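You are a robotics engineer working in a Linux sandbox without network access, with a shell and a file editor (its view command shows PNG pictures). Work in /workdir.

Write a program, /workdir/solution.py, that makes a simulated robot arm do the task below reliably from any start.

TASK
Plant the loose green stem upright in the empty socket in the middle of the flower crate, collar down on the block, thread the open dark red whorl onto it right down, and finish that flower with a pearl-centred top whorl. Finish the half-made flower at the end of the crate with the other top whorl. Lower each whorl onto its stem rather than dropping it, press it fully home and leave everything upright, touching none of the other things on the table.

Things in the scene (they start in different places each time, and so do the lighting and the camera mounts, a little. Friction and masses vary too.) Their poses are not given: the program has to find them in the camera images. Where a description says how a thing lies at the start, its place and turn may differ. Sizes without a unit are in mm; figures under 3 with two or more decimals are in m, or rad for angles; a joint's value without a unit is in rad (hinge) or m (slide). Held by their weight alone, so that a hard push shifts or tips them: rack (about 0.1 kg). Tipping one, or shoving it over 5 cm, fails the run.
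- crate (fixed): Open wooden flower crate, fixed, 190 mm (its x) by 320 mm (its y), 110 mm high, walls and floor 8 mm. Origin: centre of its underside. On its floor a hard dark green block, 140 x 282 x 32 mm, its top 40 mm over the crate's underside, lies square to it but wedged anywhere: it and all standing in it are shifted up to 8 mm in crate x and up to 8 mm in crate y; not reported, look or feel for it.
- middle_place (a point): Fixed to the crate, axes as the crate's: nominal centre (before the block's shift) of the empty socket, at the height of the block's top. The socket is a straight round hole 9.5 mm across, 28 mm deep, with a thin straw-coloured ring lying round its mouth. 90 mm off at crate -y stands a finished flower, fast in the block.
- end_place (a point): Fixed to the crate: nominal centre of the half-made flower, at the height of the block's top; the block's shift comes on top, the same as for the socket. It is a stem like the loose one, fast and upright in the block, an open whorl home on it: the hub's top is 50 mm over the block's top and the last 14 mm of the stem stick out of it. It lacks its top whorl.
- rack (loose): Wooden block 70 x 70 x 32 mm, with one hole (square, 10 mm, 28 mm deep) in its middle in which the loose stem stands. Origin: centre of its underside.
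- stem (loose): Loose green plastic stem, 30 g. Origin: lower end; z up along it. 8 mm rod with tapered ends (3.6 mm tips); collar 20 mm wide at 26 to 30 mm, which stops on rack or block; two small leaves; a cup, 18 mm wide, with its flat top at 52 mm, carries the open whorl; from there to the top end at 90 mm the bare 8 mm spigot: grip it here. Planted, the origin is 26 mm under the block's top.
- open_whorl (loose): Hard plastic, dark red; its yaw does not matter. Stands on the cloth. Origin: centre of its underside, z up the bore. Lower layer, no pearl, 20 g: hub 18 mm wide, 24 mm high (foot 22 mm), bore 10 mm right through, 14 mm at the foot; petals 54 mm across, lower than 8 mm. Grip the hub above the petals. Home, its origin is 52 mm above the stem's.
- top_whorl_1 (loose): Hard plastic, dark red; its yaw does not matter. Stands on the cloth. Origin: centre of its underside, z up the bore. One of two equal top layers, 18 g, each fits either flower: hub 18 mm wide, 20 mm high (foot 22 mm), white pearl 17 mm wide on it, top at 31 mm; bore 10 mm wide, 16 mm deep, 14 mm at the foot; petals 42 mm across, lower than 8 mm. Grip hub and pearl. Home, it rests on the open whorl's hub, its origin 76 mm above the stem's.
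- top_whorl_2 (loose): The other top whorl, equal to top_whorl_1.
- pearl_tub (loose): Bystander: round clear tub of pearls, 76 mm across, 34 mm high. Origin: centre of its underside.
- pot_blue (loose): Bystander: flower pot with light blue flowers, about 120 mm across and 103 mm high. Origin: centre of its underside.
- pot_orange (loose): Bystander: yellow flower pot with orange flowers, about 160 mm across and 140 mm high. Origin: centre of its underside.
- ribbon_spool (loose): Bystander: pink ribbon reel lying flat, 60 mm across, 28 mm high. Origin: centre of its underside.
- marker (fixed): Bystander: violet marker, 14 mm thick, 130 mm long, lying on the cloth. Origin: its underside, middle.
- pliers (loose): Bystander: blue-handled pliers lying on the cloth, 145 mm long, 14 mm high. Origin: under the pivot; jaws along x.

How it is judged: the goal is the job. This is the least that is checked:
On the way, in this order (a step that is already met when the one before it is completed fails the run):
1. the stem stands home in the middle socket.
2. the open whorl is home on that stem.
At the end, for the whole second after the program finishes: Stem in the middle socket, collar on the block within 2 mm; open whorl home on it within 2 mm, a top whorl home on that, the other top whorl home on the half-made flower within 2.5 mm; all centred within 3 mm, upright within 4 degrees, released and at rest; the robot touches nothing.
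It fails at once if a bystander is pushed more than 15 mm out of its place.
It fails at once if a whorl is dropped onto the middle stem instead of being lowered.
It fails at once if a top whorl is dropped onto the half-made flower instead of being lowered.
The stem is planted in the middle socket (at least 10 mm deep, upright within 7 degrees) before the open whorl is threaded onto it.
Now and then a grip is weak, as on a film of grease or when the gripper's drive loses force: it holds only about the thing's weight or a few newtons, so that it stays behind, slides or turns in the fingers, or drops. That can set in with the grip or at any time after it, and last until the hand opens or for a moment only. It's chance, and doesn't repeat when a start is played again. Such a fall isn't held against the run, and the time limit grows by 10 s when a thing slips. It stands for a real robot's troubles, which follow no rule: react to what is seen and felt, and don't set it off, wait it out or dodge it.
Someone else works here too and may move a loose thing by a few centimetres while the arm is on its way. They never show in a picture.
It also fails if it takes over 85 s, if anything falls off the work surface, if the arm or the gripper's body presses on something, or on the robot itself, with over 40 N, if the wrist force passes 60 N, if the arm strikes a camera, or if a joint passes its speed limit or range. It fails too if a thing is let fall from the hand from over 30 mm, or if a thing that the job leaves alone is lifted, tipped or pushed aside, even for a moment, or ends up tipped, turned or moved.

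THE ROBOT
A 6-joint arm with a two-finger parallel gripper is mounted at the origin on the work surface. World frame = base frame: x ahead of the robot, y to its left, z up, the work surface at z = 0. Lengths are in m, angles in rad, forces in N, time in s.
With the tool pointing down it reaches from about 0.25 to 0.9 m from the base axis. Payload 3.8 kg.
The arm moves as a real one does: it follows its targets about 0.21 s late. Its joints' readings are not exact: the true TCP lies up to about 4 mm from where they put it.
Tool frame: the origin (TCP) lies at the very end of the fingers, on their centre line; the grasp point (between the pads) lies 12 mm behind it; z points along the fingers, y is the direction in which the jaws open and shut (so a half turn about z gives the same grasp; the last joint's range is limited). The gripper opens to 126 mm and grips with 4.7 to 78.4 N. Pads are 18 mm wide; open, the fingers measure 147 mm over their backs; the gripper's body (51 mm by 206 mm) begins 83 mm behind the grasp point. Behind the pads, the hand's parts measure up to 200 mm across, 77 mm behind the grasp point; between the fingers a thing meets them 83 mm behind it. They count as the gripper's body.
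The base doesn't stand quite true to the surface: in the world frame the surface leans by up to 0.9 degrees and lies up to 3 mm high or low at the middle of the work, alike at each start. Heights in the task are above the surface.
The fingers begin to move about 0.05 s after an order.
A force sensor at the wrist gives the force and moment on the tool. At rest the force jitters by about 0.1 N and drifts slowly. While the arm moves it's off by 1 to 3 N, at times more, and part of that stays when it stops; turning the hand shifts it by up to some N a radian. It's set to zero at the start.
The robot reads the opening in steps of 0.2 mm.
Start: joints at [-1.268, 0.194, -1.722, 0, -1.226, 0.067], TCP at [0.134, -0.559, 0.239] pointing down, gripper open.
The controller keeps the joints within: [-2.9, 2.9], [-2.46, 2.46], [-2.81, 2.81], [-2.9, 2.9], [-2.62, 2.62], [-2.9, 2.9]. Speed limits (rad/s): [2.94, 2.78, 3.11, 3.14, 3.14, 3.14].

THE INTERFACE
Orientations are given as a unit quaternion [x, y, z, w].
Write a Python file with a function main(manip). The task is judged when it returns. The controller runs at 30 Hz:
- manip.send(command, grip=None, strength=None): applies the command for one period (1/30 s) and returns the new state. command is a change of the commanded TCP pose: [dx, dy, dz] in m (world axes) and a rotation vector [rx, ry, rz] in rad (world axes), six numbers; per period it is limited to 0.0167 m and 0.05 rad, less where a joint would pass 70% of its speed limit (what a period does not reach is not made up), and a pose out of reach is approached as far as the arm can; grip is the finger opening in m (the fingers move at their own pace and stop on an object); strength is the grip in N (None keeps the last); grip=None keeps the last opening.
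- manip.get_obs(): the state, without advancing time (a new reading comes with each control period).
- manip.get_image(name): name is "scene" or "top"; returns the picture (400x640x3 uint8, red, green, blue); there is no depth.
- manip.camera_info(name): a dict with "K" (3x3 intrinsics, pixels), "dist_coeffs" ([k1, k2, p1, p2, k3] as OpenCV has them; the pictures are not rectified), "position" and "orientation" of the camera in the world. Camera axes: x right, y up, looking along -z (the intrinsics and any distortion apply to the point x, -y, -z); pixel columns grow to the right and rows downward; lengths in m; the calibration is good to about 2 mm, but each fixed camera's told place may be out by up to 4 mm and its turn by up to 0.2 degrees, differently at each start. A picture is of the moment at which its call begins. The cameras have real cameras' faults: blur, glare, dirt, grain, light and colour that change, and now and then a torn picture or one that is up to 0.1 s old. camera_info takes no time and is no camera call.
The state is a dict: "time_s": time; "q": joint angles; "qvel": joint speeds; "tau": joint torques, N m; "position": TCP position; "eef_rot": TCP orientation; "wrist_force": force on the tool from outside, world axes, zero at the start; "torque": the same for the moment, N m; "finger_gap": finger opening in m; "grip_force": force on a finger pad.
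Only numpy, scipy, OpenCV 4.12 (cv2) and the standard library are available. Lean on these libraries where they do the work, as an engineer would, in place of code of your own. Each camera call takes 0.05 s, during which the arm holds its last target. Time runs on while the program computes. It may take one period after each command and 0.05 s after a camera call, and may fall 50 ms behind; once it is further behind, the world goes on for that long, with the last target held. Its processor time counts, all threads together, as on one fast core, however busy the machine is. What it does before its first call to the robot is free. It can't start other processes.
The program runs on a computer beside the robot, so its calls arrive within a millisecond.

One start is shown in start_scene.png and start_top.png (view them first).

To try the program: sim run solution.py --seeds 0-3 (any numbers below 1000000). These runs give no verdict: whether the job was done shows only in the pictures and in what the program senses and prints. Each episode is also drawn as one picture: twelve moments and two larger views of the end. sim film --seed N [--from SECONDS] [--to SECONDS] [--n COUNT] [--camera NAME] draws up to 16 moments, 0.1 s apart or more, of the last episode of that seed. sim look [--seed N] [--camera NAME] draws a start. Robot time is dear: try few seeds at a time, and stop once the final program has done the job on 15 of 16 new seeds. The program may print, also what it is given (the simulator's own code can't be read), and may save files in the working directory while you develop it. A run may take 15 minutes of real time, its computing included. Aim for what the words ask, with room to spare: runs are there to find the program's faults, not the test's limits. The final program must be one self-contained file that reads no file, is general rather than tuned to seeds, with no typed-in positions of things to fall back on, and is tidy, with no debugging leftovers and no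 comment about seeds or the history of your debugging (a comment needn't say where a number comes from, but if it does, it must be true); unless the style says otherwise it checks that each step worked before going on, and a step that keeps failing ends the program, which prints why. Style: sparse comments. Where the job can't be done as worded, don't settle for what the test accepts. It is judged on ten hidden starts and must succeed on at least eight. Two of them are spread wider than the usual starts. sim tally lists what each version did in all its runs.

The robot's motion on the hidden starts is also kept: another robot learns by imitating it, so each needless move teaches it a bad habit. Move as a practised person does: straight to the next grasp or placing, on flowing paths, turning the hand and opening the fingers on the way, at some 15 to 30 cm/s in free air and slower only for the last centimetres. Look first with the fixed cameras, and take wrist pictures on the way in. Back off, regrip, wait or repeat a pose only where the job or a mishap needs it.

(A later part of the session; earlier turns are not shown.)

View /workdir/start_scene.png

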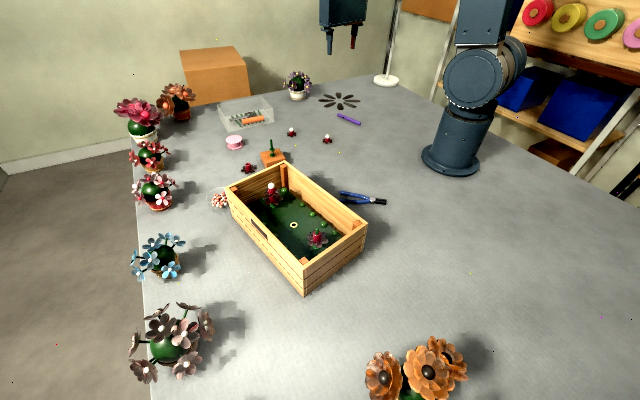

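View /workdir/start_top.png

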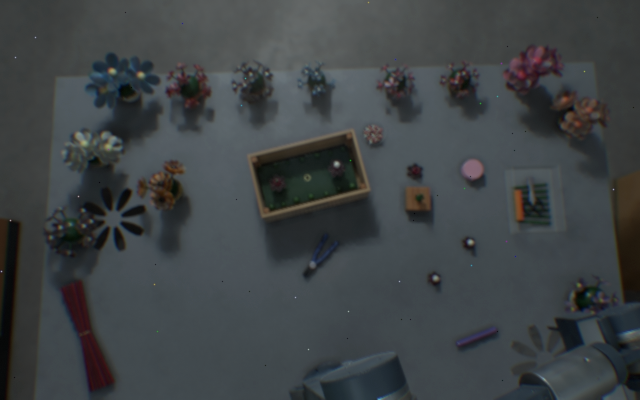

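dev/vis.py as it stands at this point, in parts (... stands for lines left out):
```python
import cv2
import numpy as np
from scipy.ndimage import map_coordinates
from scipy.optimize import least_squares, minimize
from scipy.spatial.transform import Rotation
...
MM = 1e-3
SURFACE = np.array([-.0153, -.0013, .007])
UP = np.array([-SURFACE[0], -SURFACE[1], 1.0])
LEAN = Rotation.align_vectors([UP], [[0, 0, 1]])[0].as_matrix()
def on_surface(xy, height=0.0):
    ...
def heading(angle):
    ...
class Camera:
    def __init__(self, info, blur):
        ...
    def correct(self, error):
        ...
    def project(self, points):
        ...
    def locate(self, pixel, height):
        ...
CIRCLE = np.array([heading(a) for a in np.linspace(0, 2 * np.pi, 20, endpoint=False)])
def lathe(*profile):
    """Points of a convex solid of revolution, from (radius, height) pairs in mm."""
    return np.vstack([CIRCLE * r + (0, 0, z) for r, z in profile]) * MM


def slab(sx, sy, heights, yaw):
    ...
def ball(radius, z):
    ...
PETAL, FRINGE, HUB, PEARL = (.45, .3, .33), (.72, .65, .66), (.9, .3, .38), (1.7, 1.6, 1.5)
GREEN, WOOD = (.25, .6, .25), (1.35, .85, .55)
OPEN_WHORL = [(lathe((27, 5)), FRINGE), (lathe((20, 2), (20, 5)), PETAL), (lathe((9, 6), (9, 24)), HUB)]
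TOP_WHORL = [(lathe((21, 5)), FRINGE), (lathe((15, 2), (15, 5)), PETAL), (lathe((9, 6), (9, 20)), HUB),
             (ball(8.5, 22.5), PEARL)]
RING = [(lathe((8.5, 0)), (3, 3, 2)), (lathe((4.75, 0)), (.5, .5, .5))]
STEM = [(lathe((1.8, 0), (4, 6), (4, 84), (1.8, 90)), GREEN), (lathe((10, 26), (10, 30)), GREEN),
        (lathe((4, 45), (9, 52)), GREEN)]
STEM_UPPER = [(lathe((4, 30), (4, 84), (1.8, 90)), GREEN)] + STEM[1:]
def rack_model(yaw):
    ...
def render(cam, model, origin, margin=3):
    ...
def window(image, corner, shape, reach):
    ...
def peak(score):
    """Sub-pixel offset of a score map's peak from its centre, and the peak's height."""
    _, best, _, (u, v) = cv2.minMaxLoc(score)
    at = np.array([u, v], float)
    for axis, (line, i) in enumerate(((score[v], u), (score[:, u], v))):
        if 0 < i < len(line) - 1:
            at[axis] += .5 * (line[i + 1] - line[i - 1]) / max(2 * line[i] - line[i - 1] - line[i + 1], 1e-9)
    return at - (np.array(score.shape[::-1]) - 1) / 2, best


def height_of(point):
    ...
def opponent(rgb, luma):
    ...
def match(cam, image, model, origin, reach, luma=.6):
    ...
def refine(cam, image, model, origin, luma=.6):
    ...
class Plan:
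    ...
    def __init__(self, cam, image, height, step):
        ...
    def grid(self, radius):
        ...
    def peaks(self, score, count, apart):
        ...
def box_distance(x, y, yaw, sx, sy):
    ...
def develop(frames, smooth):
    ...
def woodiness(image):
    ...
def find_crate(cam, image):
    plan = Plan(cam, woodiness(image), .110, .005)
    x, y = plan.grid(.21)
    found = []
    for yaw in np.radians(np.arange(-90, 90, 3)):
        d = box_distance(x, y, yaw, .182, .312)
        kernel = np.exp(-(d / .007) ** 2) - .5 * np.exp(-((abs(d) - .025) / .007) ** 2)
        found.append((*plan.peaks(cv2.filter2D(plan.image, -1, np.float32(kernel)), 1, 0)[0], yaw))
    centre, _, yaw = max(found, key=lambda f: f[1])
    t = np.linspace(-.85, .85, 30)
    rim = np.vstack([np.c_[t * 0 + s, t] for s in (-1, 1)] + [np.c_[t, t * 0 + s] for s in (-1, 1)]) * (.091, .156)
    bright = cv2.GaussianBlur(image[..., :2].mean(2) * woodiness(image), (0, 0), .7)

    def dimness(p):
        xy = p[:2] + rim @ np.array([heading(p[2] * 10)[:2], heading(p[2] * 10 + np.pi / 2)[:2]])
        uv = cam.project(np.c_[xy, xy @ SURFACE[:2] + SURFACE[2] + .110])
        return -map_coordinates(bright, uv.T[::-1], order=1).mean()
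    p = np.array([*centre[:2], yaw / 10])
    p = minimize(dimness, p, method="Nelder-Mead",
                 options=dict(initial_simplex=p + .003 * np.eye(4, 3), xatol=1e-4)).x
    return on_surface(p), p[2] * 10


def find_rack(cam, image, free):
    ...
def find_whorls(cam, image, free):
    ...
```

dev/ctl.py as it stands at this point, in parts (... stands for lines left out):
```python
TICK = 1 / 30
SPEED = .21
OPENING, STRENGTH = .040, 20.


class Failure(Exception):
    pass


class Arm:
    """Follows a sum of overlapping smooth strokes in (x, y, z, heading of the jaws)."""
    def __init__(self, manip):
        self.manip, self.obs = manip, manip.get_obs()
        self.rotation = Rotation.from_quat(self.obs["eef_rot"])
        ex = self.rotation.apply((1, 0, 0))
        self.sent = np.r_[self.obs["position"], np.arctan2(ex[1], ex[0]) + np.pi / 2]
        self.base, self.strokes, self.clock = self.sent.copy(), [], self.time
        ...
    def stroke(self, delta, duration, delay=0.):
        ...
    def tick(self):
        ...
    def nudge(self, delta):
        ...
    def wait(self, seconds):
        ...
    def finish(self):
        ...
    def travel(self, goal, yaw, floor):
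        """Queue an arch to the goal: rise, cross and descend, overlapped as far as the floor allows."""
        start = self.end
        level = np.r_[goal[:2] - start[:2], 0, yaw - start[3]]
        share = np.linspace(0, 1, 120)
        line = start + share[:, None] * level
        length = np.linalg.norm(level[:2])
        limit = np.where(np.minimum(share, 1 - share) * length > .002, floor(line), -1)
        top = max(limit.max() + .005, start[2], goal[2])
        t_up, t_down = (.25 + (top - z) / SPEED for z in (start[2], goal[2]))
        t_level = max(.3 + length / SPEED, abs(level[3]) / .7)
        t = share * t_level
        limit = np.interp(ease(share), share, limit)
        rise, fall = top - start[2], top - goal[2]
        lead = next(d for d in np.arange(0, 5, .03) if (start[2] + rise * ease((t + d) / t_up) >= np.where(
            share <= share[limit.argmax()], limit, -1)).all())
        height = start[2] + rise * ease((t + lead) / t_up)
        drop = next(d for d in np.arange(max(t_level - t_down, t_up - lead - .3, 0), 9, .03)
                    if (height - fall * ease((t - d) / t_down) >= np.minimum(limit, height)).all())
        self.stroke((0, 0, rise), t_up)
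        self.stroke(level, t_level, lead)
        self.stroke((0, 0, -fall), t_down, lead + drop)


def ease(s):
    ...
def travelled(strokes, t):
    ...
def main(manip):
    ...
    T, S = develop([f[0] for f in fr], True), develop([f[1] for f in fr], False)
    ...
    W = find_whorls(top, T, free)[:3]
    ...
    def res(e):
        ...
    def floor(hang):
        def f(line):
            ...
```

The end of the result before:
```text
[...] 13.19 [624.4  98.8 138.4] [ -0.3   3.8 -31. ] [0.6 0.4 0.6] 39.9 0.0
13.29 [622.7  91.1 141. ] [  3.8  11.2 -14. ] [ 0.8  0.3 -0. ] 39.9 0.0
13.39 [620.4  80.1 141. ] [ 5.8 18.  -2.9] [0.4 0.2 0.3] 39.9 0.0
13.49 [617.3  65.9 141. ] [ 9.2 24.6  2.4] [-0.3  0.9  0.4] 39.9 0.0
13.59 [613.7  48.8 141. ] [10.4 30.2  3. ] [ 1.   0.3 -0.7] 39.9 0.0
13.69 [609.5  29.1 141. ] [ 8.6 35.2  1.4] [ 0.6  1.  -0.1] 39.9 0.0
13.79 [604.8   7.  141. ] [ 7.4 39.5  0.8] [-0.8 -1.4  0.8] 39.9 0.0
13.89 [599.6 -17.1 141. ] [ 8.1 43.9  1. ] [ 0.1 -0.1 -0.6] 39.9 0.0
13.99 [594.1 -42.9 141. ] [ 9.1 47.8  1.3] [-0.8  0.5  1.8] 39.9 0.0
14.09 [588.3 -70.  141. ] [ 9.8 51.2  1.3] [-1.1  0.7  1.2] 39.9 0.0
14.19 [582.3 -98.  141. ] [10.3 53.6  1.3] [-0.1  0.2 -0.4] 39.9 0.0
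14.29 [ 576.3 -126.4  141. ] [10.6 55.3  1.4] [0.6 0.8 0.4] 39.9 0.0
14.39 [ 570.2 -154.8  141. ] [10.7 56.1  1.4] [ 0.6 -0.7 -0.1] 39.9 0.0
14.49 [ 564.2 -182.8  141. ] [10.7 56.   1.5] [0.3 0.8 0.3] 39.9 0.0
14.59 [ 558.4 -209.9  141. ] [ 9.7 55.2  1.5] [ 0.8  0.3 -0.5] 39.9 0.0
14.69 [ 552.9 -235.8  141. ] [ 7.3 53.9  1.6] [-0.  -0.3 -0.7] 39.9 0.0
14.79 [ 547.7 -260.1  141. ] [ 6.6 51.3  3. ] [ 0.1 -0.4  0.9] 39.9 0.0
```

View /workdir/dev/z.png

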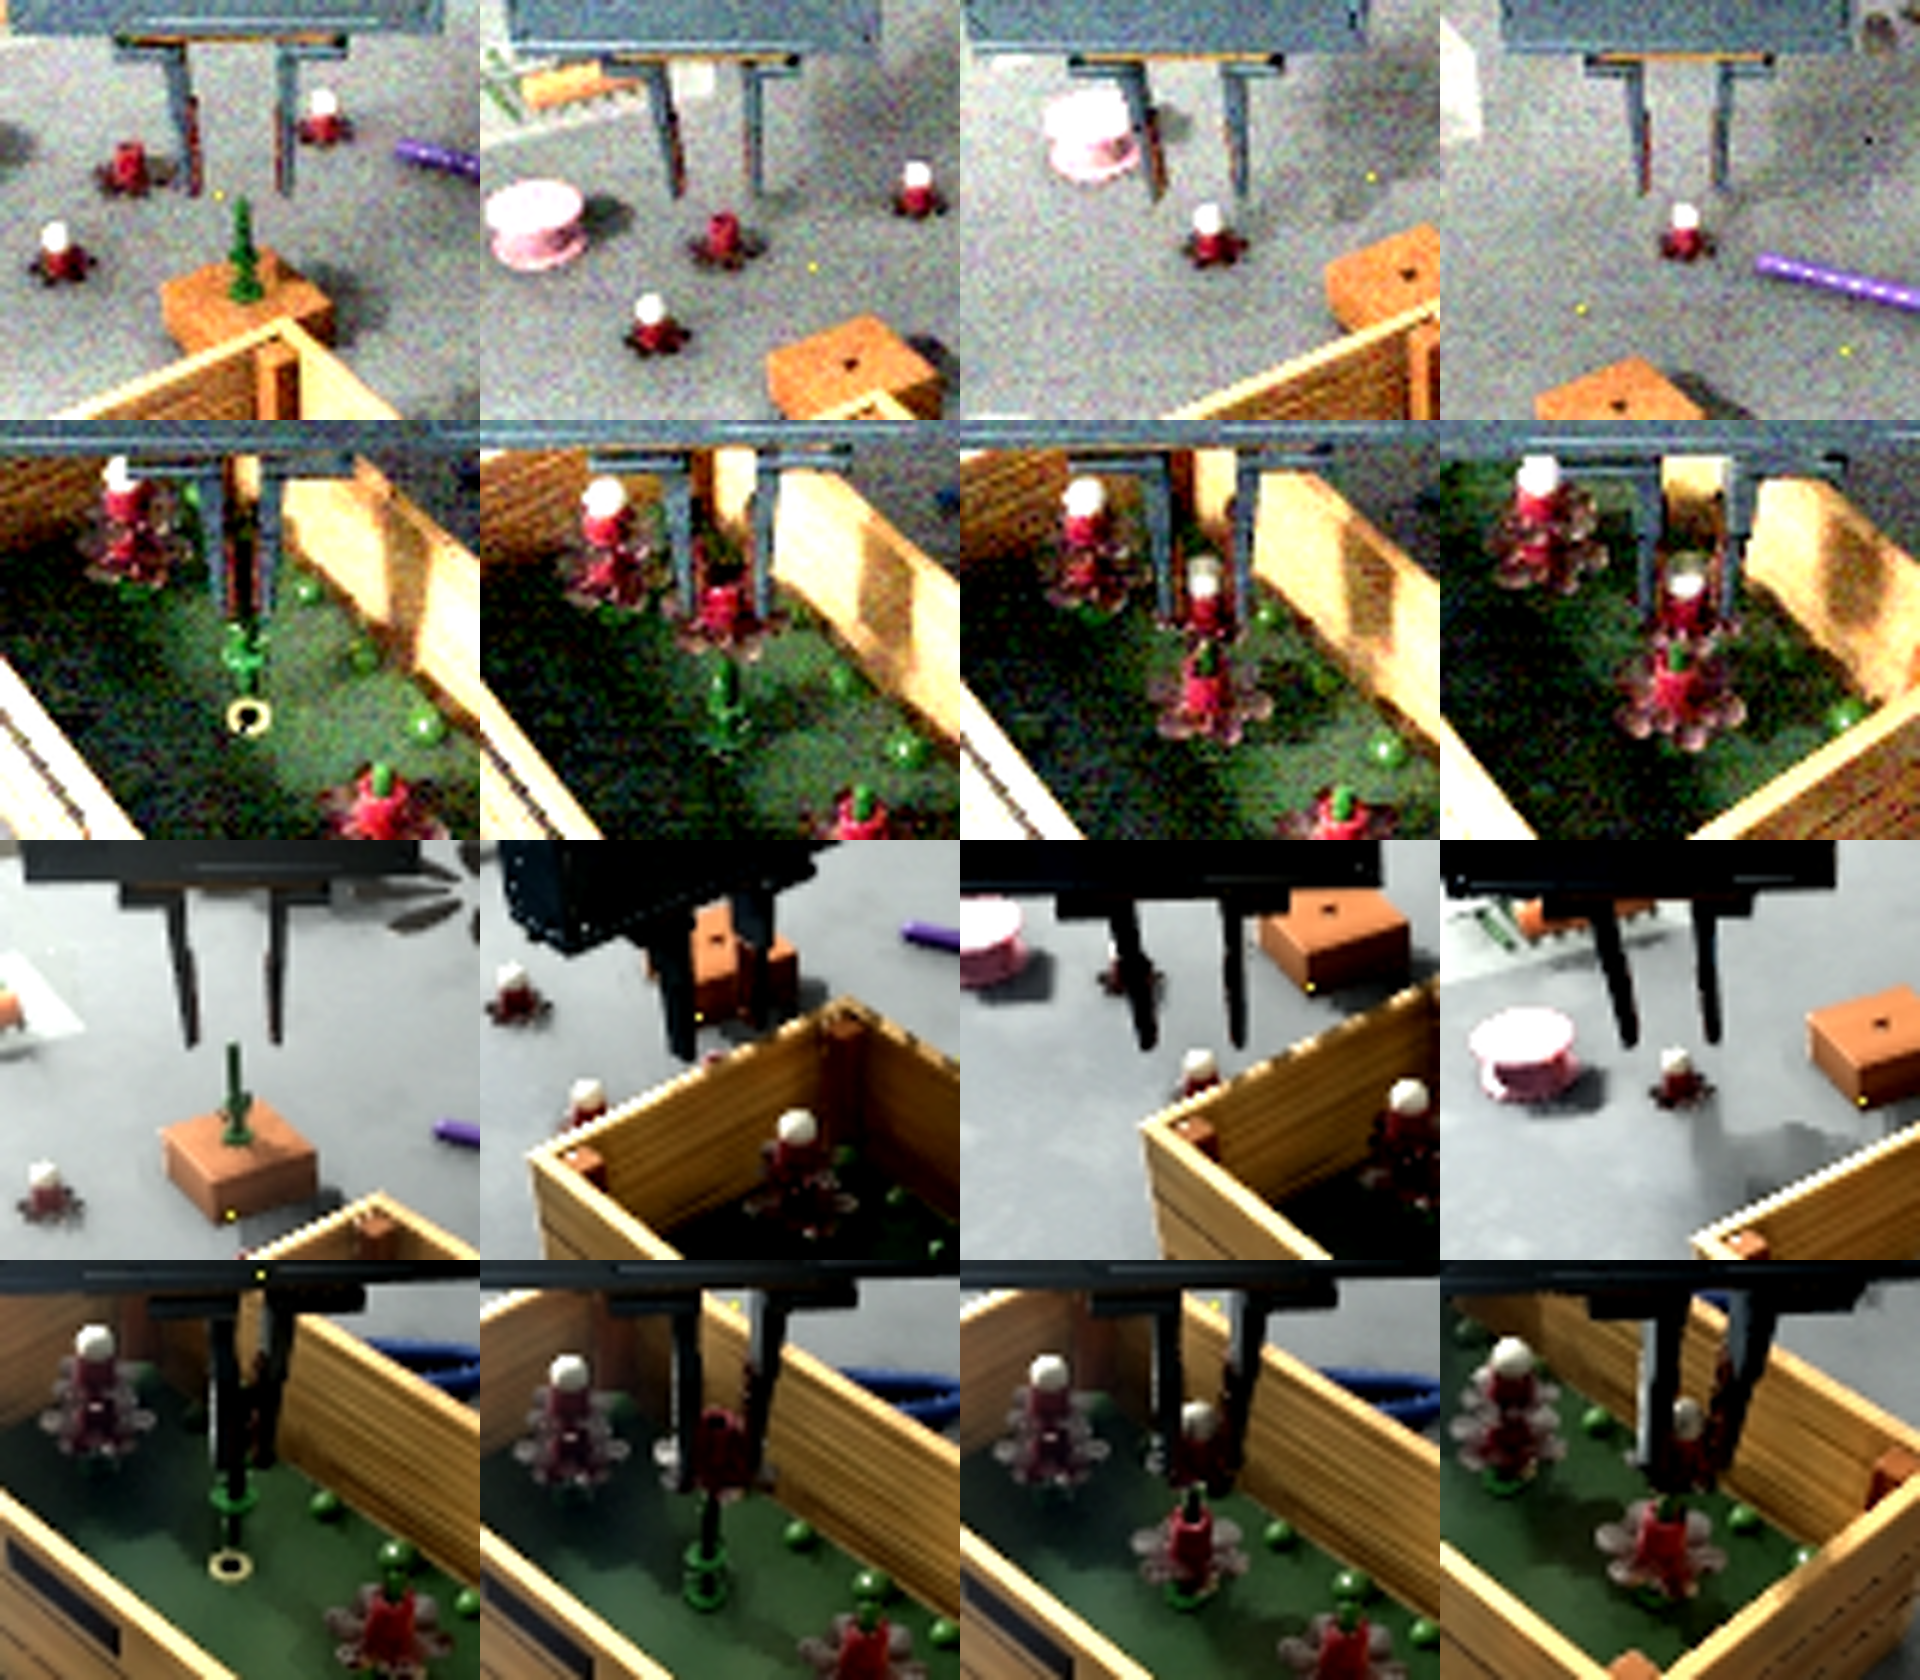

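```bash
cd /workdir; cat > solution.py <<'E'
"""Plant the stem, thread the open whorl onto it and cap both flowers with a top whorl."""
from dataclasses import dataclass, field

import cv2
import numpy as np
from scipy.ndimage import map_coordinates
from scipy.optimize import least_squares, minimize
from scipy.spatial.transform import Rotation

cv2.setNumThreads(1)

MM = 1e-3
TICK = 1 / 30
SPEED = .2
OPENING = .040
STRENGTH, LIGHT_STRENGTH = 16., 5.
TRIES = 4
BLOCK_TOP, CRATE_TOP, FLOWER_PITCH = .040, .110, .090

# The work surface in the base frame, z = ax + by + c, measured by touch and by triangulation.
SURFACE = np.array([-.0153, -.0013, .007])
UP = np.array([-SURFACE[0], -SURFACE[1], 1.])
LEAN = Rotation.align_vectors([UP], [[0, 0, 1]])[0].as_matrix()


class Failure(Exception):
    """The job cannot go on."""


class Mishap(Exception):
    """This try at a step went wrong."""


# ---------------------------------------------------------------- geometry

def on_surface(xy, height=0.):
    x, y = np.asarray(xy)[..., 0], np.asarray(xy)[..., 1]
    return np.stack([x, y, SURFACE[0] * x + SURFACE[1] * y + SURFACE[2] + height], -1)


def height_of(point):
    return point[2] - on_surface(point)[2]


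def heading(angle):
    return np.array([np.cos(angle), np.sin(angle), 0.])


def bearing(vector):
    return np.arctan2(vector[1], vector[0])


def apart(a, b):
    return np.hypot(a[..., 0] - b[..., 0], a[..., 1] - b[..., 1])


def box_distance(points, centre, yaw, sx, sy):
    x, y = points[..., 0] - centre[0], points[..., 1] - centre[1]
    c, s = np.cos(yaw), np.sin(yaw)
    return np.maximum(abs(c * x + s * y) - sx / 2, abs(c * y - s * x) - sy / 2)


# ---------------------------------------------------------------- shapes

def lathe(*profile):
    """Points of a convex solid of revolution, from (radius, height) pairs in mm."""
    circle = np.array([heading(a) for a in np.linspace(0, 2 * np.pi, 20, endpoint=False)])
    return np.vstack([circle * r + (0, 0, z) for r, z in profile]) * MM


def ball(radius, z):
    return lathe(*[(radius * np.cos(a), z + radius * np.sin(a)) for a in np.linspace(-1.4, 1.4, 9)])


def slab(side, heights, yaw):
    return np.array([heading(yaw + np.pi / 4 + k * np.pi / 2) * side / np.sqrt(2) + (0, 0, z)
                     for k in range(4) for z in heights]) * MM


# A model lists (solid, colour relative to the cloth), back to front.
PETAL, FRINGE, HUB, PEARL = (.45, .3, .3), (.62, .57, .57), (.8, .25, .33), (1.7, 1.7, 1.6)
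GREEN, WOOD, WOOD_SIDE = (.25, .6, .25), (1.35, .85, .55), (.8, .55, .4)
OPEN_WHORL = [(lathe((25, 5)), FRINGE), (lathe((19, 2), (19, 5)), PETAL), (lathe((9, 6), (9, 24)), HUB)]
TOP_WHORL = [(lathe((20, 5)), FRINGE), (lathe((15, 2), (15, 5)), PETAL), (lathe((9, 6), (9, 20)), HUB),
             (ball(8.5, 22.5), PEARL)]
RING = [(lathe((8.5, 0)), (3, 3, 2)), (lathe((4.75, 0)), (.5, .5, .5))]
STEM = [(lathe((4, 30), (4, 84), (1.8, 90)), GREEN), (lathe((10, 26), (10, 30)), GREEN),
        (lathe((4, 45), (9, 52)), GREEN)]
HELD_STEM = [(lathe((4, 12), (4, 26)), (.2, .5, .2)), (lathe((10, 26), (10, 30)), (.3, 1., .3)),
             (lathe((4, 30), (4, 46)), (.2, .5, .2))]


def rack_model(yaw):
    """The rack with the stem in it, about the stem's origin."""
    return [(slab(70, (-6, 26), yaw), WOOD_SIDE), (slab(70, (26,), yaw), WOOD)] + STEM


@dataclass
class Part:
    name: str
    model: list
    width: float    # between the pads
    hold: float     # fingertips over the part's origin
    slack: float    # how far the fingers can slide down before they meet cup or petals
    travel: float   # from first engagement to home
    capture: float  # offset that the tapers take up
    place: np.ndarray = None
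    seen_by: set = field(default_factory=set)


def new_parts():
    return [Part("stem", STEM, .008, .060, .008, .026, .003),
            Part("open whorl", OPEN_WHORL, .018, .011, .004, .038, .005),
            Part("first top whorl", TOP_WHORL, .018, .011, .004, .014, .005),
            Part("second top whorl", TOP_WHORL, .018, .011, .004, .014, .005)]


# ---------------------------------------------------------------- pictures

class Camera:
    def __init__(self, manip, name, blur):
        info = manip.camera_info(name)
        self.manip, self.name, self.blur = manip, name, blur
        self.K, self.dist = np.array(info["K"], float), np.array(info["dist_coeffs"], float)
        self.told = np.array(info["position"]), Rotation.from_quat(info["orientation"]).as_matrix() * (1, -1, -1)
        self.correct(np.zeros(6))

    def correct(self, error):
        self.position = self.told[0] + error[:3]
        self.R = cv2.Rodrigues(error[3:])[0] @ self.told[1]

    def project(self, points):
        p = (points - self.position) @ self.R
        uv = p[..., :2] / p[..., 2:]
        r2 = (uv ** 2).sum(-1, keepdims=True)
        uv = uv * (1 + r2 * (self.dist[0] + r2 * (self.dist[1] + r2 * self.dist[4])))
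        return uv * self.K.diagonal()[:2] + self.K[:2, 2]

    def locate(self, pixels, height):
        """The points seen at some pixels, given their height over the surface."""
        uv = cv2.undistortPoints(pixels.reshape(-1, 1, 2), self.K, self.dist).reshape(-1, 2)
        rays = np.c_[uv, np.ones(len(uv))] @ self.R.T
        points = self.position + rays * ((SURFACE[2] + height - UP @ self.position) / (rays @ UP))[:, None]
        return points.reshape(*pixels.shape[:-1], 3)

    def picture(self, steady=False):
        """A picture relative to the cloth's colour; a steady one is the median of three."""
        image = self.manip.get_image(self.name)
        if steady:
            b, c = self.manip.get_image(self.name), self.manip.get_image(self.name)
            image = np.maximum(np.minimum(image, b), np.minimum(np.maximum(image, b), c))
        if self.blur > 1:  # in so soft a picture, a sharp speck is a dead pixel
            median = cv2.medianBlur(image, 3)
            image = np.where(cv2.absdiff(image, median) > 20, median, image)
        cloth = np.median(image[100:340:6, 160:560:6].reshape(-1, 3), 0)
        return cv2.transform(np.float32(image), np.diag(1 / np.maximum(cloth, 1)))


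def opponent(image, luma=.6):
    return cv2.transform(image, np.float32([[luma / 3] * 3, [1, -1, 0], [.25, .25, -.5]]))


def brightness(image):
    return opponent(image, 2.)


def greenness(image):
    r, g, b = cv2.split(image)
    return np.clip((g - np.maximum(r, b)) / (g + .3), 0, .6)


def redness(image):
    r, g, _ = cv2.split(image)
    return np.clip((r - g) / (g + .2), -.1, .3) - .3 * np.clip(g, 0, 1)


def woodiness(image):
    r, g, b = cv2.split(image)
    return np.clip(np.minimum(r - b, 3 * (g - b)), 0, .5)


def render(cam, model, origin):
    """Blurred coverage of each of a model's colours, those colours, and the patch's corner pixel."""
    outlines = [cam.project(solid @ LEAN.T + origin) for solid, _ in model]
    corner = np.floor(np.vstack(outlines).min(0)).astype(int) - 3
    w, h = np.ceil(np.vstack(outlines).max(0)).astype(int) + 4 - corner
    colours = list(dict.fromkeys(colour for _, colour in model))
    labels = np.zeros((h * 6, w * 6), np.uint8)
    for outline, (_, colour) in zip(outlines, model):
        hull = cv2.convexHull(np.round(((outline - corner + .5) * 6 - .5) * 16).astype(np.int32))
        cv2.fillConvexPoly(labels, hull, colours.index(colour) + 1, shift=4)
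    masks = [cv2.resize(np.float32(labels == i + 1), (w, h), interpolation=cv2.INTER_AREA)
             for i in range(len(colours))]
    return np.dstack([cv2.GaussianBlur(m, (0, 0), cam.blur) for m in masks]), np.float32(colours), corner


def window(image, corner, shape, reach):
    h, w = shape[0] + 2 * reach, shape[1] + 2 * reach
    return cv2.getRectSubPix(image, (w, h), (corner[0] - reach + (w - 1) / 2, corner[1] - reach + (h - 1) / 2))


def peak(score):
    """Sub-pixel offset of a score map's peak from its centre, and the peak's height."""
    _, best, _, (u, v) = cv2.minMaxLoc(score)
    at = np.array([u, v], float)
    for axis, (line, i) in enumerate(((score[v], u), (score[:, u], v))):
        if 0 < i < len(line) - 1:
            at[axis] += .5 * (line[i + 1] - line[i - 1]) / max(2 * line[i] - line[i - 1] - line[i + 1], 1e-9)
    return at - (np.array(score.shape[::-1]) - 1) / 2, best


def match(cam, image, model, origin, reach, feature=opponent, allowed=None):
    """Slide a model level over a picture by up to reach pixels; gives its best place and correlation."""
    masks, colours, corner = render(cam, model, origin)
    score = cv2.matchTemplate(feature(window(image, corner, masks.shape, reach)),
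                              feature(1 + masks @ (colours - 1)), cv2.TM_CCOEFF_NORMED)
    pixel, height = cam.project(origin), height_of(origin)
    if allowed:
        steps = np.arange(-reach, reach + 1)
        score[~allowed(cam.locate(pixel + np.dstack(np.meshgrid(steps, steps)), height))] = -1
    shift, best = peak(score)
    return cam.locate(pixel + shift, height), best


def refine(cam, image, model, origin, feature=opponent):
    """As match, over a pixel or two, with the model's colours fitted to the picture."""
    for _ in range(2):
        masks, _, corner = render(cam, model, origin)
        flat = masks.reshape(-1, masks.shape[2])
        basis = np.linalg.qr(flat - flat.mean(0))[0].T.reshape(-1, *masks.shape[:2])
        channels = cv2.split(feature(window(image, corner, masks.shape, 1)))
        shift, _ = peak(sum(cv2.matchTemplate(c, np.ascontiguousarray(b), cv2.TM_CCORR) ** 2
                            for b in basis for c in channels))
        origin = cam.locate(cam.project(origin) + shift, height_of(origin))
    return origin


class Plan:
    """A picture redrawn as a map of the arm's reach at some height."""

    def __init__(self, cam, image, height, step):
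        self.step = step
        self.points = on_surface(np.moveaxis(np.mgrid[.1:.9:step, -.7:.65:step], 0, -1), height)
        self.image = cv2.remap(image, np.float32(cam.project(self.points)), None, cv2.INTER_LINEAR,
                               borderMode=cv2.BORDER_REPLICATE)

    def offsets(self, radius):
        n = int(radius / self.step)
        return np.moveaxis(np.mgrid[-n:n + 1, -n:n + 1], 0, -1) * self.step

    def blobs(self, inner, around, allowed, count):
        """The places that stand out most between the inner radii against those around."""
        d = np.linalg.norm(self.offsets(around[1]), axis=-1)
        a, b = ((d >= lo) & (d < hi) for lo, hi in (inner, around))
        score = cv2.filter2D(self.image, -1, np.float32(a / a.sum() - b / b.sum()))
        score[~allowed(self.points)] = -9
        for _ in range(count):
            at = cv2.minMaxLoc(score)[3]
            yield self.points[at[1], at[0]]
            cv2.circle(score, at, int(around[0] / self.step), -9, -1)


def find_crate(cam, image):
    wood = woodiness(image)
    plan = Plan(cam, wood, CRATE_TOP, .006)
    found = []
    for yaw in np.radians(np.arange(-90, 90, 4)):
        d = box_distance(plan.offsets(.21), (0, 0), yaw, .182, .312)
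        kernel = np.exp(-(d / .008) ** 2) - .5 * np.exp(-((abs(d) - .025) / .008) ** 2)
        _, score, _, at = cv2.minMaxLoc(cv2.filter2D(plan.image, -1, np.float32(kernel)))
        found.append((score, *plan.points[at[1], at[0], :2], yaw / 10))
    t, one = np.linspace(-.85, .85, 30), np.ones(30)
    rim = np.vstack([np.c_[one, t], np.c_[-one, t], np.c_[t, one], np.c_[t, -one]]) * (.091, .156)
    lit = cv2.GaussianBlur(image[..., 1] * wood, (0, 0), .7)

    def dimness(p):
        xy = p[:2] + rim @ np.array([heading(p[2] * 10), heading(p[2] * 10 + np.pi / 2)])[:, :2]
        return -map_coordinates(lit, cam.project(on_surface(xy, CRATE_TOP)).T[::-1], order=1).mean()

    p = np.array(max(found)[1:])
    p = minimize(dimness, p, method="Nelder-Mead", options=dict(initial_simplex=p + .003 * np.eye(4, 3))).x
    return on_surface(p), p[2] * 10


def match_rack(cam, image, origin, reach, allowed=None):
    def best(start, yaws, *how):
        return max(((*match(cam, image, rack_model(a), start, *how), a) for a in yaws), key=lambda f: f[1])

    origin, _, yaw = best(origin, np.radians(np.arange(0, 90, 18)), reach, opponent, allowed)
    origin, score, yaw = best(origin, yaw + np.radians([-7, -3.5, 0, 3.5, 7]), 2)
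    return origin, score, yaw


# ---------------------------------------------------------------- what is where

class Scene:
    def __init__(self, manip):
        self.top, self.side = Camera(manip, "top", 1.3), Camera(manip, "scene", .6)
        self.parts = new_parts()
        self.stem, self.loose = self.parts[0], list(self.parts)
        for _ in range(TRIES):
            try:
                self.survey()
                return
            except Mishap as mishap:
                reason = mishap
        raise Failure(reason)

    def survey(self):
        top, side = self.top, self.side
        top.correct(np.zeros(6))
        side.correct(np.zeros(6))
        above, aside = top.picture(steady=True), side.picture(steady=True)
        self.crate, self.yaw = find_crate(top, above)
        rings = []
        for cam, image in ((top, above), (side, aside)):
            ring, score = match(cam, image, RING, on_surface(self.crate, BLOCK_TOP), 9, brightness)
            if score < .5:
                raise Mishap(f"the socket is not seen by the {cam.name} camera")
            rings.append(cam.project(refine(cam, image, RING, ring, brightness)))
        for part in self.parts:
            part.place = None
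        for part in self.parts:
            if not self.find(part, above):
                raise Mishap(f"the {part.name} is not seen")

        # Both cameras' mounting errors are fitted so that they agree on what both see.
        pixels = [top.project(part.place) for part in self.parts]
        pairs = [(BLOCK_TOP, *rings, .001)]
        for part, pixel in zip(self.parts, pixels):
            place, good = self.sight(part, side, aside, 5)
            if good and self.in_view(side, part, place):
                pairs.append((height_of(place), pixel, side.project(self.sharpen(part, side, aside, place)), .0015))

        def residuals(error):
            top.correct(error[:6])
            side.correct(error[6:])
            return np.concatenate([error / np.tile(np.repeat([.002, .0015], 3), 2)] + [
                (top.locate(a, h) - side.locate(b, h))[:2] / sigma for h, a, b, sigma in pairs])

        residuals(least_squares(residuals, np.zeros(12), x_scale=MM, loss="soft_l1", max_nfev=15).x)
        for part, pixel in zip(self.parts, pixels):
            part.place = top.locate(pixel, height_of(part.place))
        self.ring = side.locate(rings[1], BLOCK_TOP)
        self.socket = (top.locate(rings[0], BLOCK_TOP) + self.ring) / 2
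        ends = [on_surface(self.socket + s * FLOWER_PITCH * heading(self.yaw + np.pi / 2), BLOCK_TOP) for s in (-1, 1)]
        pearl = [window(above, top.project(end + UP * .075), (1, 1), 3).min(2).max() for end in ends]
        self.finished, self.half_made = ends if pearl[0] > pearl[1] else ends[::-1]
        self.empty = aside

        plan = Plan(top, np.linalg.norm(opponent(above, 0), axis=2), .015, .005)
        self.clutter = plan.points[plan.image > .17]
        for part in self.parts:
            self.clutter = self.clutter[apart(self.clutter, part.place) > (.06 if part is self.stem else .035)]

    def outside_crate(self, points):
        return box_distance(points, self.crate, self.yaw, .190, .320)

    def vacant(self, part, points):
        """Whether a part could stand at these places on the cloth."""
        free = (self.outside_crate(points) > .015) & (apart(points, np.zeros(2)) > .25)
        for other in self.loose:
            if other is not part and other.place is not None:
                free &= apart(points, other.place) > .035
        return free

    def in_view(self, cam, part, place):
        """Whether the line of sight to a part clears the crate."""
        point = place + UP * (.04 if part is self.stem else .004)
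        ray = cam.position - point
        return self.outside_crate(point + np.linspace(0, CRATE_TOP - point[2], 12)[:, None] * ray / ray[2]).min() > 0

    def find(self, part, image):
        """Search the whole cloth for a part in the top picture."""
        def allowed(points):
            return self.vacant(part, points)

        if part is self.stem:
            spots = Plan(self.top, woodiness(image), .032, .005).blobs((.015, .033), (.055, .07), allowed, 3)
            place, score, self.rack_yaw = max((match_rack(self.top, image, on_surface(p, .006), 4) for p in spots),
                                              key=lambda f: f[1])
            self.rack = place
        else:
            spots = Plan(self.top, redness(image), .006, .005).blobs((0, .02), (.032, .045), allowed, 20)
            place, score = max((match(self.top, image, part.model, on_surface(p), 4) for p in spots),
                               key=lambda f: f[1])
        if score < self.pass_mark(part, self.top):
            return False
        part.place, part.seen_by = self.sharpen(part, self.top, image, place), {self.top}
        return True

    def pass_mark(self, part, cam):
        return .75 if part.model is OPEN_WHORL else .65

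    def sight(self, part, cam, image, reach, allowed=None):
        if part is not self.stem:
            place, score = match(cam, image, part.model, part.place, reach, opponent, allowed)
        elif cam is self.side:
            place, score = match(cam, image, STEM, part.place, reach, greenness, allowed)
        elif allowed is None:
            place, score = match(cam, image, rack_model(self.rack_yaw), part.place, reach)
        else:
            place, score, yaw = match_rack(cam, image, part.place, reach, allowed)
            if score > self.pass_mark(part, cam):
                self.rack_yaw = yaw
        return place, score > self.pass_mark(part, cam)

    def sharpen(self, part, cam, image, place):
        if part is not self.stem:
            return refine(cam, image, part.model, place)
        return refine(cam, image, rack_model(self.rack_yaw), place) if cam is self.top else place

    def watch(self, cam):
        """Follow the loose parts with one camera; returns the names of those seen."""
        image, seen = cam.picture(), []
        for part in self.loose:
            if height_of(part.place) > .02:
                continue
            place, good = self.sight(part, cam, image, 2)
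            if good and apart(place, part.place) < (.005 if cam is self.top else .007):
                if cam is self.top and cam not in part.seen_by:
                    part.place, part.seen_by = self.sharpen(part, cam, image, place), {cam}
                seen.append(part.name)
                continue

            def allowed(points):
                return self.vacant(part, points) & (apart(points, part.place) < .08)

            place, good = self.sight(part, cam, image, 26, allowed)
            if good and self.in_view(cam, part, place) and apart(place, part.place) > .005:
                again, good = self.sight(part, cam, cam.picture(), 26, allowed)
                if good and apart(again, place) < .003:
                    part.place, part.seen_by = self.sharpen(part, cam, image, place), {cam}
                    seen.append(part.name)
                    print(f"the {part.name} has moved")
        if self.stem in self.loose:
            self.rack = self.stem.place
        return seen

    def held_stem_offset(self, expected):
        """How far the stem, hanging over the socket, is from where it should be; None if unclear."""
        image = self.side.picture(steady=True)
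        place, score = match(self.side, image, HELD_STEM, expected, 4, greenness)
        self.manip_note = (expected, place, score)
        return place - expected if score > .5 else None

    def floor(self, points, hang):
        """The lowest safe fingertip height over some places, with something hanging below."""
        z = np.where(abs(self.outside_crate(points)) < .05, CRATE_TOP, BLOCK_TOP)
        posts = [(self.finished, .121), (self.half_made, .121)]
        posts.append((self.stem.place, .096) if self.stem in self.loose else (self.socket, .121))
        for place, top in posts:
            z = np.where(apart(points, place) < .06, np.maximum(z, top), z)
        return on_surface(points, z + hang + .015)[..., 2]

    def jaw_heading(self, part, target, wish):
        """The heading nearest the wish that keeps the hand clear and the last joint in range."""
        lowest = max(bearing(p) + .04 / np.hypot(*p[:2]) for p in (part.place, target)) - 1.15
        yaws = lowest + np.linspace(0, np.pi, 73)
        if part is self.stem:
            return yaws[np.argmin(abs(yaws - wish))]
        near = self.clutter[apart(self.clutter, part.place) < .06]
        grid = np.array([(a, b) for a in np.linspace(-1, 1, 9) for b in (-1, 0, 1)])

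        def cost(yaw):
            axes = np.array([heading(yaw), heading(yaw + np.pi / 2)])
            fingers = part.place + (grid * (OPENING / 2 + .011, .009)) @ axes
            room = [abs(self.outside_crate(fingers)).min() - .008,
                    box_distance(fingers, self.rack, self.rack_yaw, .07, .07).min()]
            room += [apart(fingers, other.place).min() - .02 for other in self.loose if other is not part]
            if len(near):
                room.append(apart(fingers[:, None], near).min())
            if height_of(part.place) < .02:
                room.append(self.outside_crate(part.place + (grid * (.103, .026)) @ axes).min() - .006)
            return abs(yaw - wish) + 400 * np.maximum(.01 - np.array(room), 0).sum()

        return min(yaws, key=cost)


# ---------------------------------------------------------------- motion

def ease(s):
    return .5 - .5 * np.cos(np.pi * np.clip(s, 0, 1))


class Arm:
    """Follows a sum of overlapping smooth strokes in (x, y, z, heading of the jaws)."""

    def __init__(self, manip):
        self.manip, self.obs = manip, manip.get_obs()
        self.rotation = Rotation.from_quat(self.obs["eef_rot"])
        self.sent = np.r_[self.position, bearing(self.rotation.apply((1, 0, 0))) + np.pi / 2]
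        self.base, self.strokes, self.clock = self.sent.copy(), [], self.time
        self.opening, self.strength = None, STRENGTH

    @property
    def time(self):
        return self.manip.get_obs()["time_s"]

    @property
    def position(self):
        return np.array(self.obs["position"])

    @property
    def force(self):
        return np.array(self.obs["wrist_force"])

    @property
    def gap(self):
        return self.obs["finger_gap"]

    @property
    def goal(self):
        return self.base + sum(delta for delta, _, _ in self.strokes)

    @property
    def remaining(self):
        return max([0] + [start + duration - self.clock for _, start, duration in self.strokes])

    def planned(self, t):
        return self.base + sum(delta * ease((t - start) / duration) for delta, start, duration in self.strokes)

    def stroke(self, delta, duration, delay=0.):
        if not self.strokes:
            self.clock = self.time
        self.strokes.append((np.r_[delta, 0.][:4], self.clock + delay, duration))

    def tick(self):
        self.clock += np.clip(self.time + TICK - self.clock, TICK, 1.25 * TICK)
        step = self.planned(self.clock) - self.sent
        step /= max(1, np.linalg.norm(step[:3]) / .016, abs(step[3]) / .045)
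        self.sent += step
        rotation = Rotation.from_matrix(LEAN) * Rotation.from_euler("xz", (np.pi, self.sent[3] - np.pi / 2))
        turn = (rotation * self.rotation.inv()).as_rotvec()
        self.obs = self.manip.send(np.r_[step[:3], turn], self.opening, self.strength)
        self.rotation = rotation
        if not self.remaining:
            self.base, self.strokes = self.goal, []

    def run(self, extra=0., stop=lambda: False):
        """Play out the strokes and some extra time; returns True if stopped early."""
        while self.remaining or extra > 0:
            extra -= 0 if self.remaining else TICK
            self.tick()
            if stop():
                return True
        return False

    def halt(self):
        """Hold the pose that the hand has now."""
        self.base, self.strokes = np.r_[self.position, self.sent[3]], []

    def brake(self):
        """Replace the strokes by a smooth stop."""
        here = self.planned(self.clock)
        half = (self.planned(self.clock + .01) - here) / .01 * .5 / np.pi
        self.base, self.strokes = here - half, [(2 * half, self.clock - .25, .5)]

    def resync(self):
        """At rest, take the measured position for the commanded one."""
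        self.sent[:3] = self.base[:3] = self.position

    def travel(self, goal, yaw, floor, delay=0.):
        """Queue an arch to the goal: rise, cross and descend, overlapped as far as the floor allows."""
        start = self.goal
        level = np.r_[goal[:2] - start[:2], 0, yaw - start[3]]
        share, length = np.linspace(0, 1, 120), np.linalg.norm(level[:2])
        gone = ease(share)
        limit = np.where(np.minimum(gone, 1 - gone) * length > .003, floor(start + gone[:, None] * level), -1)
        top = max(limit.max() + .004, start[2], goal[2])
        rise, fall = top - start[2], top - goal[2]
        t_up, t_down = .35 + rise / SPEED, .35 + fall / SPEED
        t_level = max(.3 + length / SPEED, abs(level[3]) / .7)
        t = share * t_level
        lead = next(d for d in np.arange(0, 9, .03) if (start[2] + rise * ease((t + d) / t_up) >= limit).all())
        height = start[2] + rise * ease((t + lead) / t_up)
        if rise < MM:
            t_down = max(t_down, .6 * t_level)
        drop = next(d for d in np.arange(max(t_level - t_down, t_up - lead - .35, 0), 20, .03)
                    if (height - fall * ease((t - d) / t_down) >= limit).all())
        self.stroke((0, 0, rise), t_up, delay)
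        self.stroke(level, t_level, delay + lead)
        self.stroke((0, 0, -fall), t_down, delay + lead + drop)


# ---------------------------------------------------------------- the job

class Job:
    def __init__(self, manip):
        self.arm, self.scene = Arm(manip), Scene(manip)
        self.offset = np.zeros(3)  # from the cameras' frame to the arm's; learnt at the socket
        self.hang = 0.             # fingertips over the held part's origin

    def run(self):
        scene, arm = self.scene, self.arm
        stem, open_whorl, first, second = scene.parts
        across_view = bearing(scene.side.position - scene.socket) - np.pi / 2
        self.fit(stem, scene.socket - UP * .026, across_view)
        self.fit(open_whorl, scene.socket + UP * .026, arm.goal[3])
        self.fit(first, scene.socket + UP * .050, arm.goal[3])
        self.fit(second, scene.half_made + UP * .050, arm.goal[3])
        arm.stroke(UP * .04, .8, max(arm.remaining - .5, 0))
        arm.run(.2)

    def fit(self, part, home, wish):
        for _ in range(TRIES):
            try:
                self.pick(part, home, wish)
                self.carry(part, home)
                self.insert(part, home)
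                self.release(part)
                return
            except Mishap as mishap:
                print(f"{part.name}: {mishap}")
                self.recover(part, home)
        raise Failure(f"the {part.name} is not home after {TRIES} tries")

    def lost(self, part):
        return self.arm.gap < part.width - .004

    def pick(self, part, home, wish):
        arm, scene = self.arm, self.scene
        arm.opening, arm.strength = OPENING, STRENGTH
        aim, cameras, next_look, calm = None, [scene.top, scene.side], 0, arm.force[2]
        while aim is None or arm.remaining:
            if aim is None or apart(aim, part.place) > .004:
                if aim is not None:
                    arm.brake()
                aim = part.place
                above = aim + self.offset + UP * (part.hold + .03)
                arm.travel(above, scene.jaw_heading(part, home, wish), lambda p: scene.floor(p, 0),
                           max(arm.remaining - .45, 0))
                arm.stroke(-UP * .03, .95, max(arm.remaining - .25, 0))
            elif aim is not part.place:
                arm.stroke(part.place - aim, .4)
                aim = part.place
            arm.tick()
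            if arm.remaining > .9:
                calm += .2 * (arm.force[2] - calm)
            self.guard(calm)
            if arm.clock > next_look and arm.remaining > .45:
                scene.watch(cameras[0] if arm.remaining > 1.3 else scene.side)
                cameras.reverse()
                next_look = arm.clock + .35
        arm.run(.2, lambda: self.guard(calm))
        self.grip(part)
        self.hang = arm.position[2] - part.place[2]

    def guard(self, calm):
        arm = self.arm
        if arm.force[2] - calm > 7:
            arm.halt()
            arm.base[2] += .004
            arm.tick()
            raise Mishap("the fingers met something on the way down")

    def grip(self, part):
        arm = self.arm
        arm.opening = 0.
        arm.run(.6, lambda: arm.obs["grip_force"] > .8 * STRENGTH)
        arm.run(.06)
        arm.resync()
        if abs(arm.gap - part.width) > .003:
            raise Mishap(f"the fingers closed to {arm.gap / MM:.0f} mm")

    def carry(self, part, home):
        arm, scene = self.arm, self.scene
        scene.loose.remove(part)
        hover = home + self.offset + UP * (self.hang + part.travel + .007)
        arm.stroke(UP * .03, .8)
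        arm.travel(hover + UP * .015, arm.goal[3], lambda p: scene.floor(p, self.hang + .01), .45)
        arm.stroke(-UP * .015, .6, arm.remaining - .3)
        if arm.run(.25, lambda: self.lost(part) or np.linalg.norm(arm.force) > 12):
            if self.lost(part):
                raise Mishap("it slipped out on the way")
            arm.halt()
            arm.stroke(UP * .01, .3)
            arm.run(.3)

    def aim_stem(self, home):
        """Line the hanging stem up with the socket's ring in the side view."""
        arm, scene = self.arm, self.scene
        expected = arm.position - self.offset - UP * self.hang
        seen = scene.held_stem_offset(expected)
        if seen is not None:
            ray = heading(bearing(scene.socket - scene.side.position))
            error = (seen + scene.socket - scene.ring) * (1, 1, 0)
            along = error @ ray
            self.offset -= error - ray * along + ray * np.clip(along / 2, -.002, .002)
        shift = (home + self.offset + UP * (arm.position - home)[2] - arm.position) * (1, 1, 0)
        arm.stroke(shift, .3)

    def insert(self, part, home):
        arm = self.arm
        if part is self.scene.stem:
            self.aim_stem(home)
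        calm, pad = arm.force, arm.goal[3] + np.pi / 2
        ring = [heading(pad + k * np.pi / 3) for k in (0, 3, 1, 4, 2, 5)]
        taps = [v * 1.4 for v in ring] + [(ring[a] + ring[b]) * 1.4 for a, b in ((0, 2), (1, 3), (0, 5), (1, 4))]
        for tap in taps:
            left = self.press(part, home, calm, 5)
            if .0025 < left and abs(left - part.travel) > .002:
                arm.strength = LIGHT_STRENGTH  # lets a part that has shifted in the fingers slide back
                left = self.press(part, home, calm, 16)
                arm.strength = STRENGTH
            if left < .0025:
                if part is self.scene.stem:
                    self.offset = (arm.position - home - UP * self.hang) * (1, 1, 0)
                return
            print(f"{part.name}: stopped {left / MM:.0f} mm short of home, feeling for the way in")
            clear = home + self.offset + UP * (self.hang + max(left, part.travel) + .003)
            arm.halt()
            arm.stroke((0, 0, clear[2] - arm.goal[2]), .2 + (clear[2] - arm.goal[2]) / .08)
            arm.stroke((clear + tap * part.capture - arm.goal[:3]) * (1, 1, 0), .3, arm.remaining - .05)
            arm.run(.15)
        raise Failure(f"the {part.name} will not go in")

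    def press(self, part, home, calm, limit):
        """Lower, yielding sideways, until the push reaches the limit; returns the distance left to home."""
        arm, deadline, speed, pushed = self.arm, self.arm.time + 7, 0, 0
        while pushed < 3 and arm.time < deadline:
            if self.lost(part):
                raise Mishap("it slipped out while being lowered")
            force, left = arm.force - calm, arm.position[2] - home[2] - self.hang
            ahead = arm.sent[2] - home[2] - self.hang
            if left < -part.slack - .004:
                raise Failure(f"the {part.name} met nothing where it should be home")
            pushed = pushed + 1 if force[2] > limit else 0
            wanted = .014 if left > part.travel - .004 else np.clip(.008 + 5 * (ahead - .002), .008, .035)
            speed = min(speed + .005, wanted)
            sink = speed * np.clip(1 - max(force[2], np.linalg.norm(force[:2]) / 2) / (limit + 2), 0, 1)
            arm.base[:3] += TICK * (np.r_[force[:2], 0] * 4e-4 - UP * sink)
            arm.tick()
        return arm.position[2] - home[2] - self.hang

    def release(self, part):
        arm = self.arm
        arm.halt()
        arm.opening = OPENING
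        if not arm.run(1., lambda: arm.gap > part.width + .010):
            raise Failure("the fingers do not open")
        arm.stroke(UP * .03, .7)

    def recover(self, part, home):
        """Open the hand and see where the part is now."""
        arm, scene = self.arm, self.scene
        if part not in scene.loose:
            scene.loose.append(part)
        arm.brake()
        arm.opening, arm.strength = OPENING, STRENGTH
        arm.stroke((0, 0, max(part.place[2] + part.hold + .04 - arm.goal[2], 0)), .6)
        arm.run(.3)
        if part.name in scene.watch(scene.side):
            return
        spot = arm.position
        turn = -.6 if scene.outside_crate(spot) < 0 else .6
        lookout = Rotation.from_euler("z", turn).apply(spot * (1, 1, 0)) * .9 + (0, 0, .2)
        arm.travel(lookout, arm.goal[3] + turn, lambda p: scene.floor(p, 0))
        arm.run(.2)
        if not scene.find(part, scene.top.picture(steady=True)):
            raise Failure(f"the {part.name} is not seen standing anywhere")


def main(manip):
    try:
        Job(manip).run()
        print("done: both flowers are finished")
    except Failure as failure:
        print(f"stopped: {failure}")
E
cat > dev/t3.py <<'E'
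import sys,pickle,time; sys.path.insert(0,'.')
from solution import *
import solution
np.set_printoptions(precision=1,suppress=True,linewidth=200)
class M:
    def __init__(s,d): s.d=d; s.i={'top':0,'scene':0}
    def camera_info(s,n): return s.d['info'][n]
    def get_image(s,n): s.i[n]+=1; return s.d[n][s.i[n]%8]
for k in range(14):
    m=M(pickle.load(open(f'data/s{k}.pkl','rb'))); t=time.time(); S=Scene(m); t1=time.time()
    a=S.watch(S.top);t2=time.time();b=S.watch(S.side);t3=time.time()
    print(k,np.diff([t,t1,t2,t3])*1e3,len(a),len(b),S.socket*1e3,(S.half_made-S.socket)*1e3,(S.ring-S.socket)*1e3,len(S.clutter),[round(S.jaw_heading(p,S.socket,-.6),2) for p in S.parts])
    A,B=S.top.picture(),S.side.picture()
    print('    ',[round(match(S.top,A,p.model if p is not S.stem else rack_model(S.rack_yaw),p.place,2)[1],2) for p in S.parts],
      [(round(r[1],2),bool(S.in_view(S.side,p,p.place)),((r[0]-p.place)[:2]*1e3).round(1).tolist()) for p in S.parts for r in [match(S.side,B,p.model,p.place,2,greenness if p is S.stem else opponent)]])
E
python3 dev/t3.py
```

```text
0 [246.5   4.4   2.6] 4 4 [624.5 104.3  37.3] [-13.   89.1   0.1] [-0.  -0.3  0. ] 2315 [np.float64(-0.62), np.float64(-0.62), np.float64(-0.62), np.float64(-0.62)]
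     [0.87, 0.93, 0.79, 0.74] [(0.88, True, [-0.8, -2.1]), (0.92, True, [1.6, 1.6]), (0.88, True, [-0.1, -0.9]), (0.85, True, [-1.2, -0.2])]
1 [212.7   4.1   6. ] 4 2 [518.8  50.5  39. ] [-20.1  87.7   0.2] [-0.1 -0.8  0. ] 2493 [np.float64(-0.58), np.float64(-0.58), np.float64(-0.58), np.float64(-0.58)]
     [0.82, 0.95, 0.8, 0.79] [(0.84, True, [1.2, 0.2]), (0.24, False, [-0.9, 13.4]), (0.24, False, [-1.2, -11.9]), (0.75, True, [-0.6, -2.9])]
2 [236.9   4.5   2.6] 4 4 [488.5  48.9  39.5] [18.3 88.1 -0.4] [-0.6 -0.9  0. ] 2753 [np.float64(-0.62), np.float64(-0.62), np.float64(-0.62), np.float64(-0.62)]
     [0.82, 0.89, 0.71, 0.71] [(0.77, True, [1.4, -0.1]), (0.86, True, [2.6, 1.4]), (0.89, True, [-1.0, -1.8]), (0.9, True, [-0.1, -0.6])]
3 [244.1   4.5   2.8] 4 4 [607.9 174.9  37.5] [-3.9 89.9 -0.1] [-0.1  0.   0. ] 2524 [np.float64(-0.59), np.float64(-0.59), np.float64(-0.59), np.float64(-0.59)]
     [0.87, 0.91, 0.83, 0.77] [(0.89, True, [-0.3, -0.8]), (0.93, True, [1.2, -1.1]), (0.85, True, [-0.2, -1.2]), (0.86, True, [-0.4, -2.0])]
4 [227.5   4.6   4.6] 4 3 [628.2  -1.6  37.4] [ 7.1 89.7 -0.2] [-0.4  0.2  0. ] 2658 [np.float64(-0.61), np.float64(-0.61), np.float64(-0.61), np.float64(-0.61)]
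     [0.87, 0.91, 0.79, 0.81] [(0.85, True, [1.0, 0.4]), (0.92, True, [2.6, 0.1]), (0.36, False, [2.0, -14.6]), (0.77, True, [-1.9, -2.0])]
5 [244.8   4.9   2.9] 4 4 [628.2 146.4  37.2] [ 9.9 89.5 -0.3] [-0.4  0.2  0. ] 2091 [np.float64(-0.6), np.float64(-0.6), np.float64(-0.6), np.float64(-0.6)]
     [0.82, 0.91, 0.82, 0.8] [(0.7, True, [1.5, -1.6]), (0.82, True, [1.8, -0.4]), (0.74, True, [0.3, -4.1]), (0.76, True, [-0.5, -4.0])]
6 [228.7   4.6   2.6] 4 4 [596.4 214.1  37.6] [ 5.4 89.8 -0.2] [ 0.1 -0.  -0. ] 2659 [np.float64(-0.61), np.float64(-0.61), np.float64(-0.61), np.float64(-0.61)]
     [0.84, 0.88, 0.78, 0.73] [(0.91, True, [-0.1, 0.5]), (0.94, True, [3.1, 2.8]), (0.89, True, [0.1, -0.1]), (0.88, True, [-0.9, -1.9])]
7 [223.3   4.5   4.4] 4 3 [620.9  85.6  37.4] [12.2 89.2 -0.3] [ 0.1  0.  -0. ] 2599 [np.float64(-0.6), np.float64(-0.6), np.float64(-0.6), np.float64(-0.6)]
     [0.87, 0.95, 0.81, 0.74] [(0.72, True, [0.8, 1.6]), (0.2, False, [-5.1, 4.3]), (0.81, True, [0.1, -0.1]), (0.85, True, [-2.0, 0.7])]
8 [243.5   4.9   2.9] 4 4 [572.2  64.   38.2] [-12.7  89.1   0.1] [-0.1 -0.1  0. ] 2554 [np.float64(-0.62), np.float64(-0.62), np.float64(-0.62), np.float64(-0.62)]
     [0.85, 0.91, 0.83, 0.75] [(0.9, True, [-0.5, 0.3]), (0.95, True, [0.9, -1.0]), (0.77, True, [0.5, -1.6]), (0.89, True, [-0.9, -0.9])]
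9 [253.7   5.1   2.9] 4 4 [664.7 136.9  36.7] [-12.2  89.2   0.1] [-1.3 -0.1  0. ] 2096 [np.float64(-0.58), np.float64(-0.58), np.float64(-0.58), np.float64(-0.58)]
     [0.83, 0.9, 0.78, 0.73] [(0.82, True, [0.6, -1.5]), (0.91, True, [1.2, 1.7]), (0.75, True, [1.5, -3.0]), (0.84, True, [-1.0, -1.4])]
10 [239.6   4.6   2.7] 4 4 [616.8  97.3  37.4] [16.1 88.5 -0.4] [-0.3 -0.   0. ] 2539 [np.float64(-0.58), np.float64(-0.58), np.float64(-0.58), np.float64(-0.58)]
     [0.88, 0.92, 0.82, 0.81] [(0.92, True, [-0.6, 0.2]), (0.93, True, [2.4, 0.8]), (0.9, True, [0.5, -1.8]), (0.92, True, [-0.3, -0.3])]
11 [245.4   4.4   2.5] 4 4 [458.2 238.8  39.7] [20.9 87.5 -0.4] [ 0.1 -0.  -0. ] 1313 [np.float64(-0.59), np.float64(-0.59), np.float64(-0.59), np.float64(-0.59)]
     [0.88, 0.94, 0.76, 0.78] [(0.79, True, [0.0, -0.6]), (0.87, True, [1.9, 2.9]), (0.84, True, [-0.5, -1.1]), (0.86, True, [-0.2, -0.3])]
12 [229.6   4.4   2.7] 4 4 [656.5 162.9  36.7] [14.1 88.9 -0.3] [-0.4 -0.2  0. ] 2316 [np.float64(-0.59), np.float64(-0.59), np.float64(-0.59), np.float64(-0.59)]
     [0.8, 0.93, 0.76, 0.74] [(0.87, True, [0.2, -2.3]), (0.9, True, [2.2, 0.3]), (0.78, True, [0.7, -4.1]), (0.78, True, [-1.1, -4.8])]
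13 [241.    4.4   2.4] 4 4 [480.3 271.2  39.3] [10.7 89.4 -0.3] [-0.3 -0.1  0. ] 2116 [np.float64(-0.56), np.float64(-0.56), np.float64(-0.56), np.float64(-0.56)]
     [0.82, 0.89, 0.77, 0.77] [(0.82, True, [2.0, -0.8]), (0.9, True, [0.3, -0.9]), (0.83, True, [-1.4, -3.1]), (0.77, True, [-0.3, -4.3])]
```

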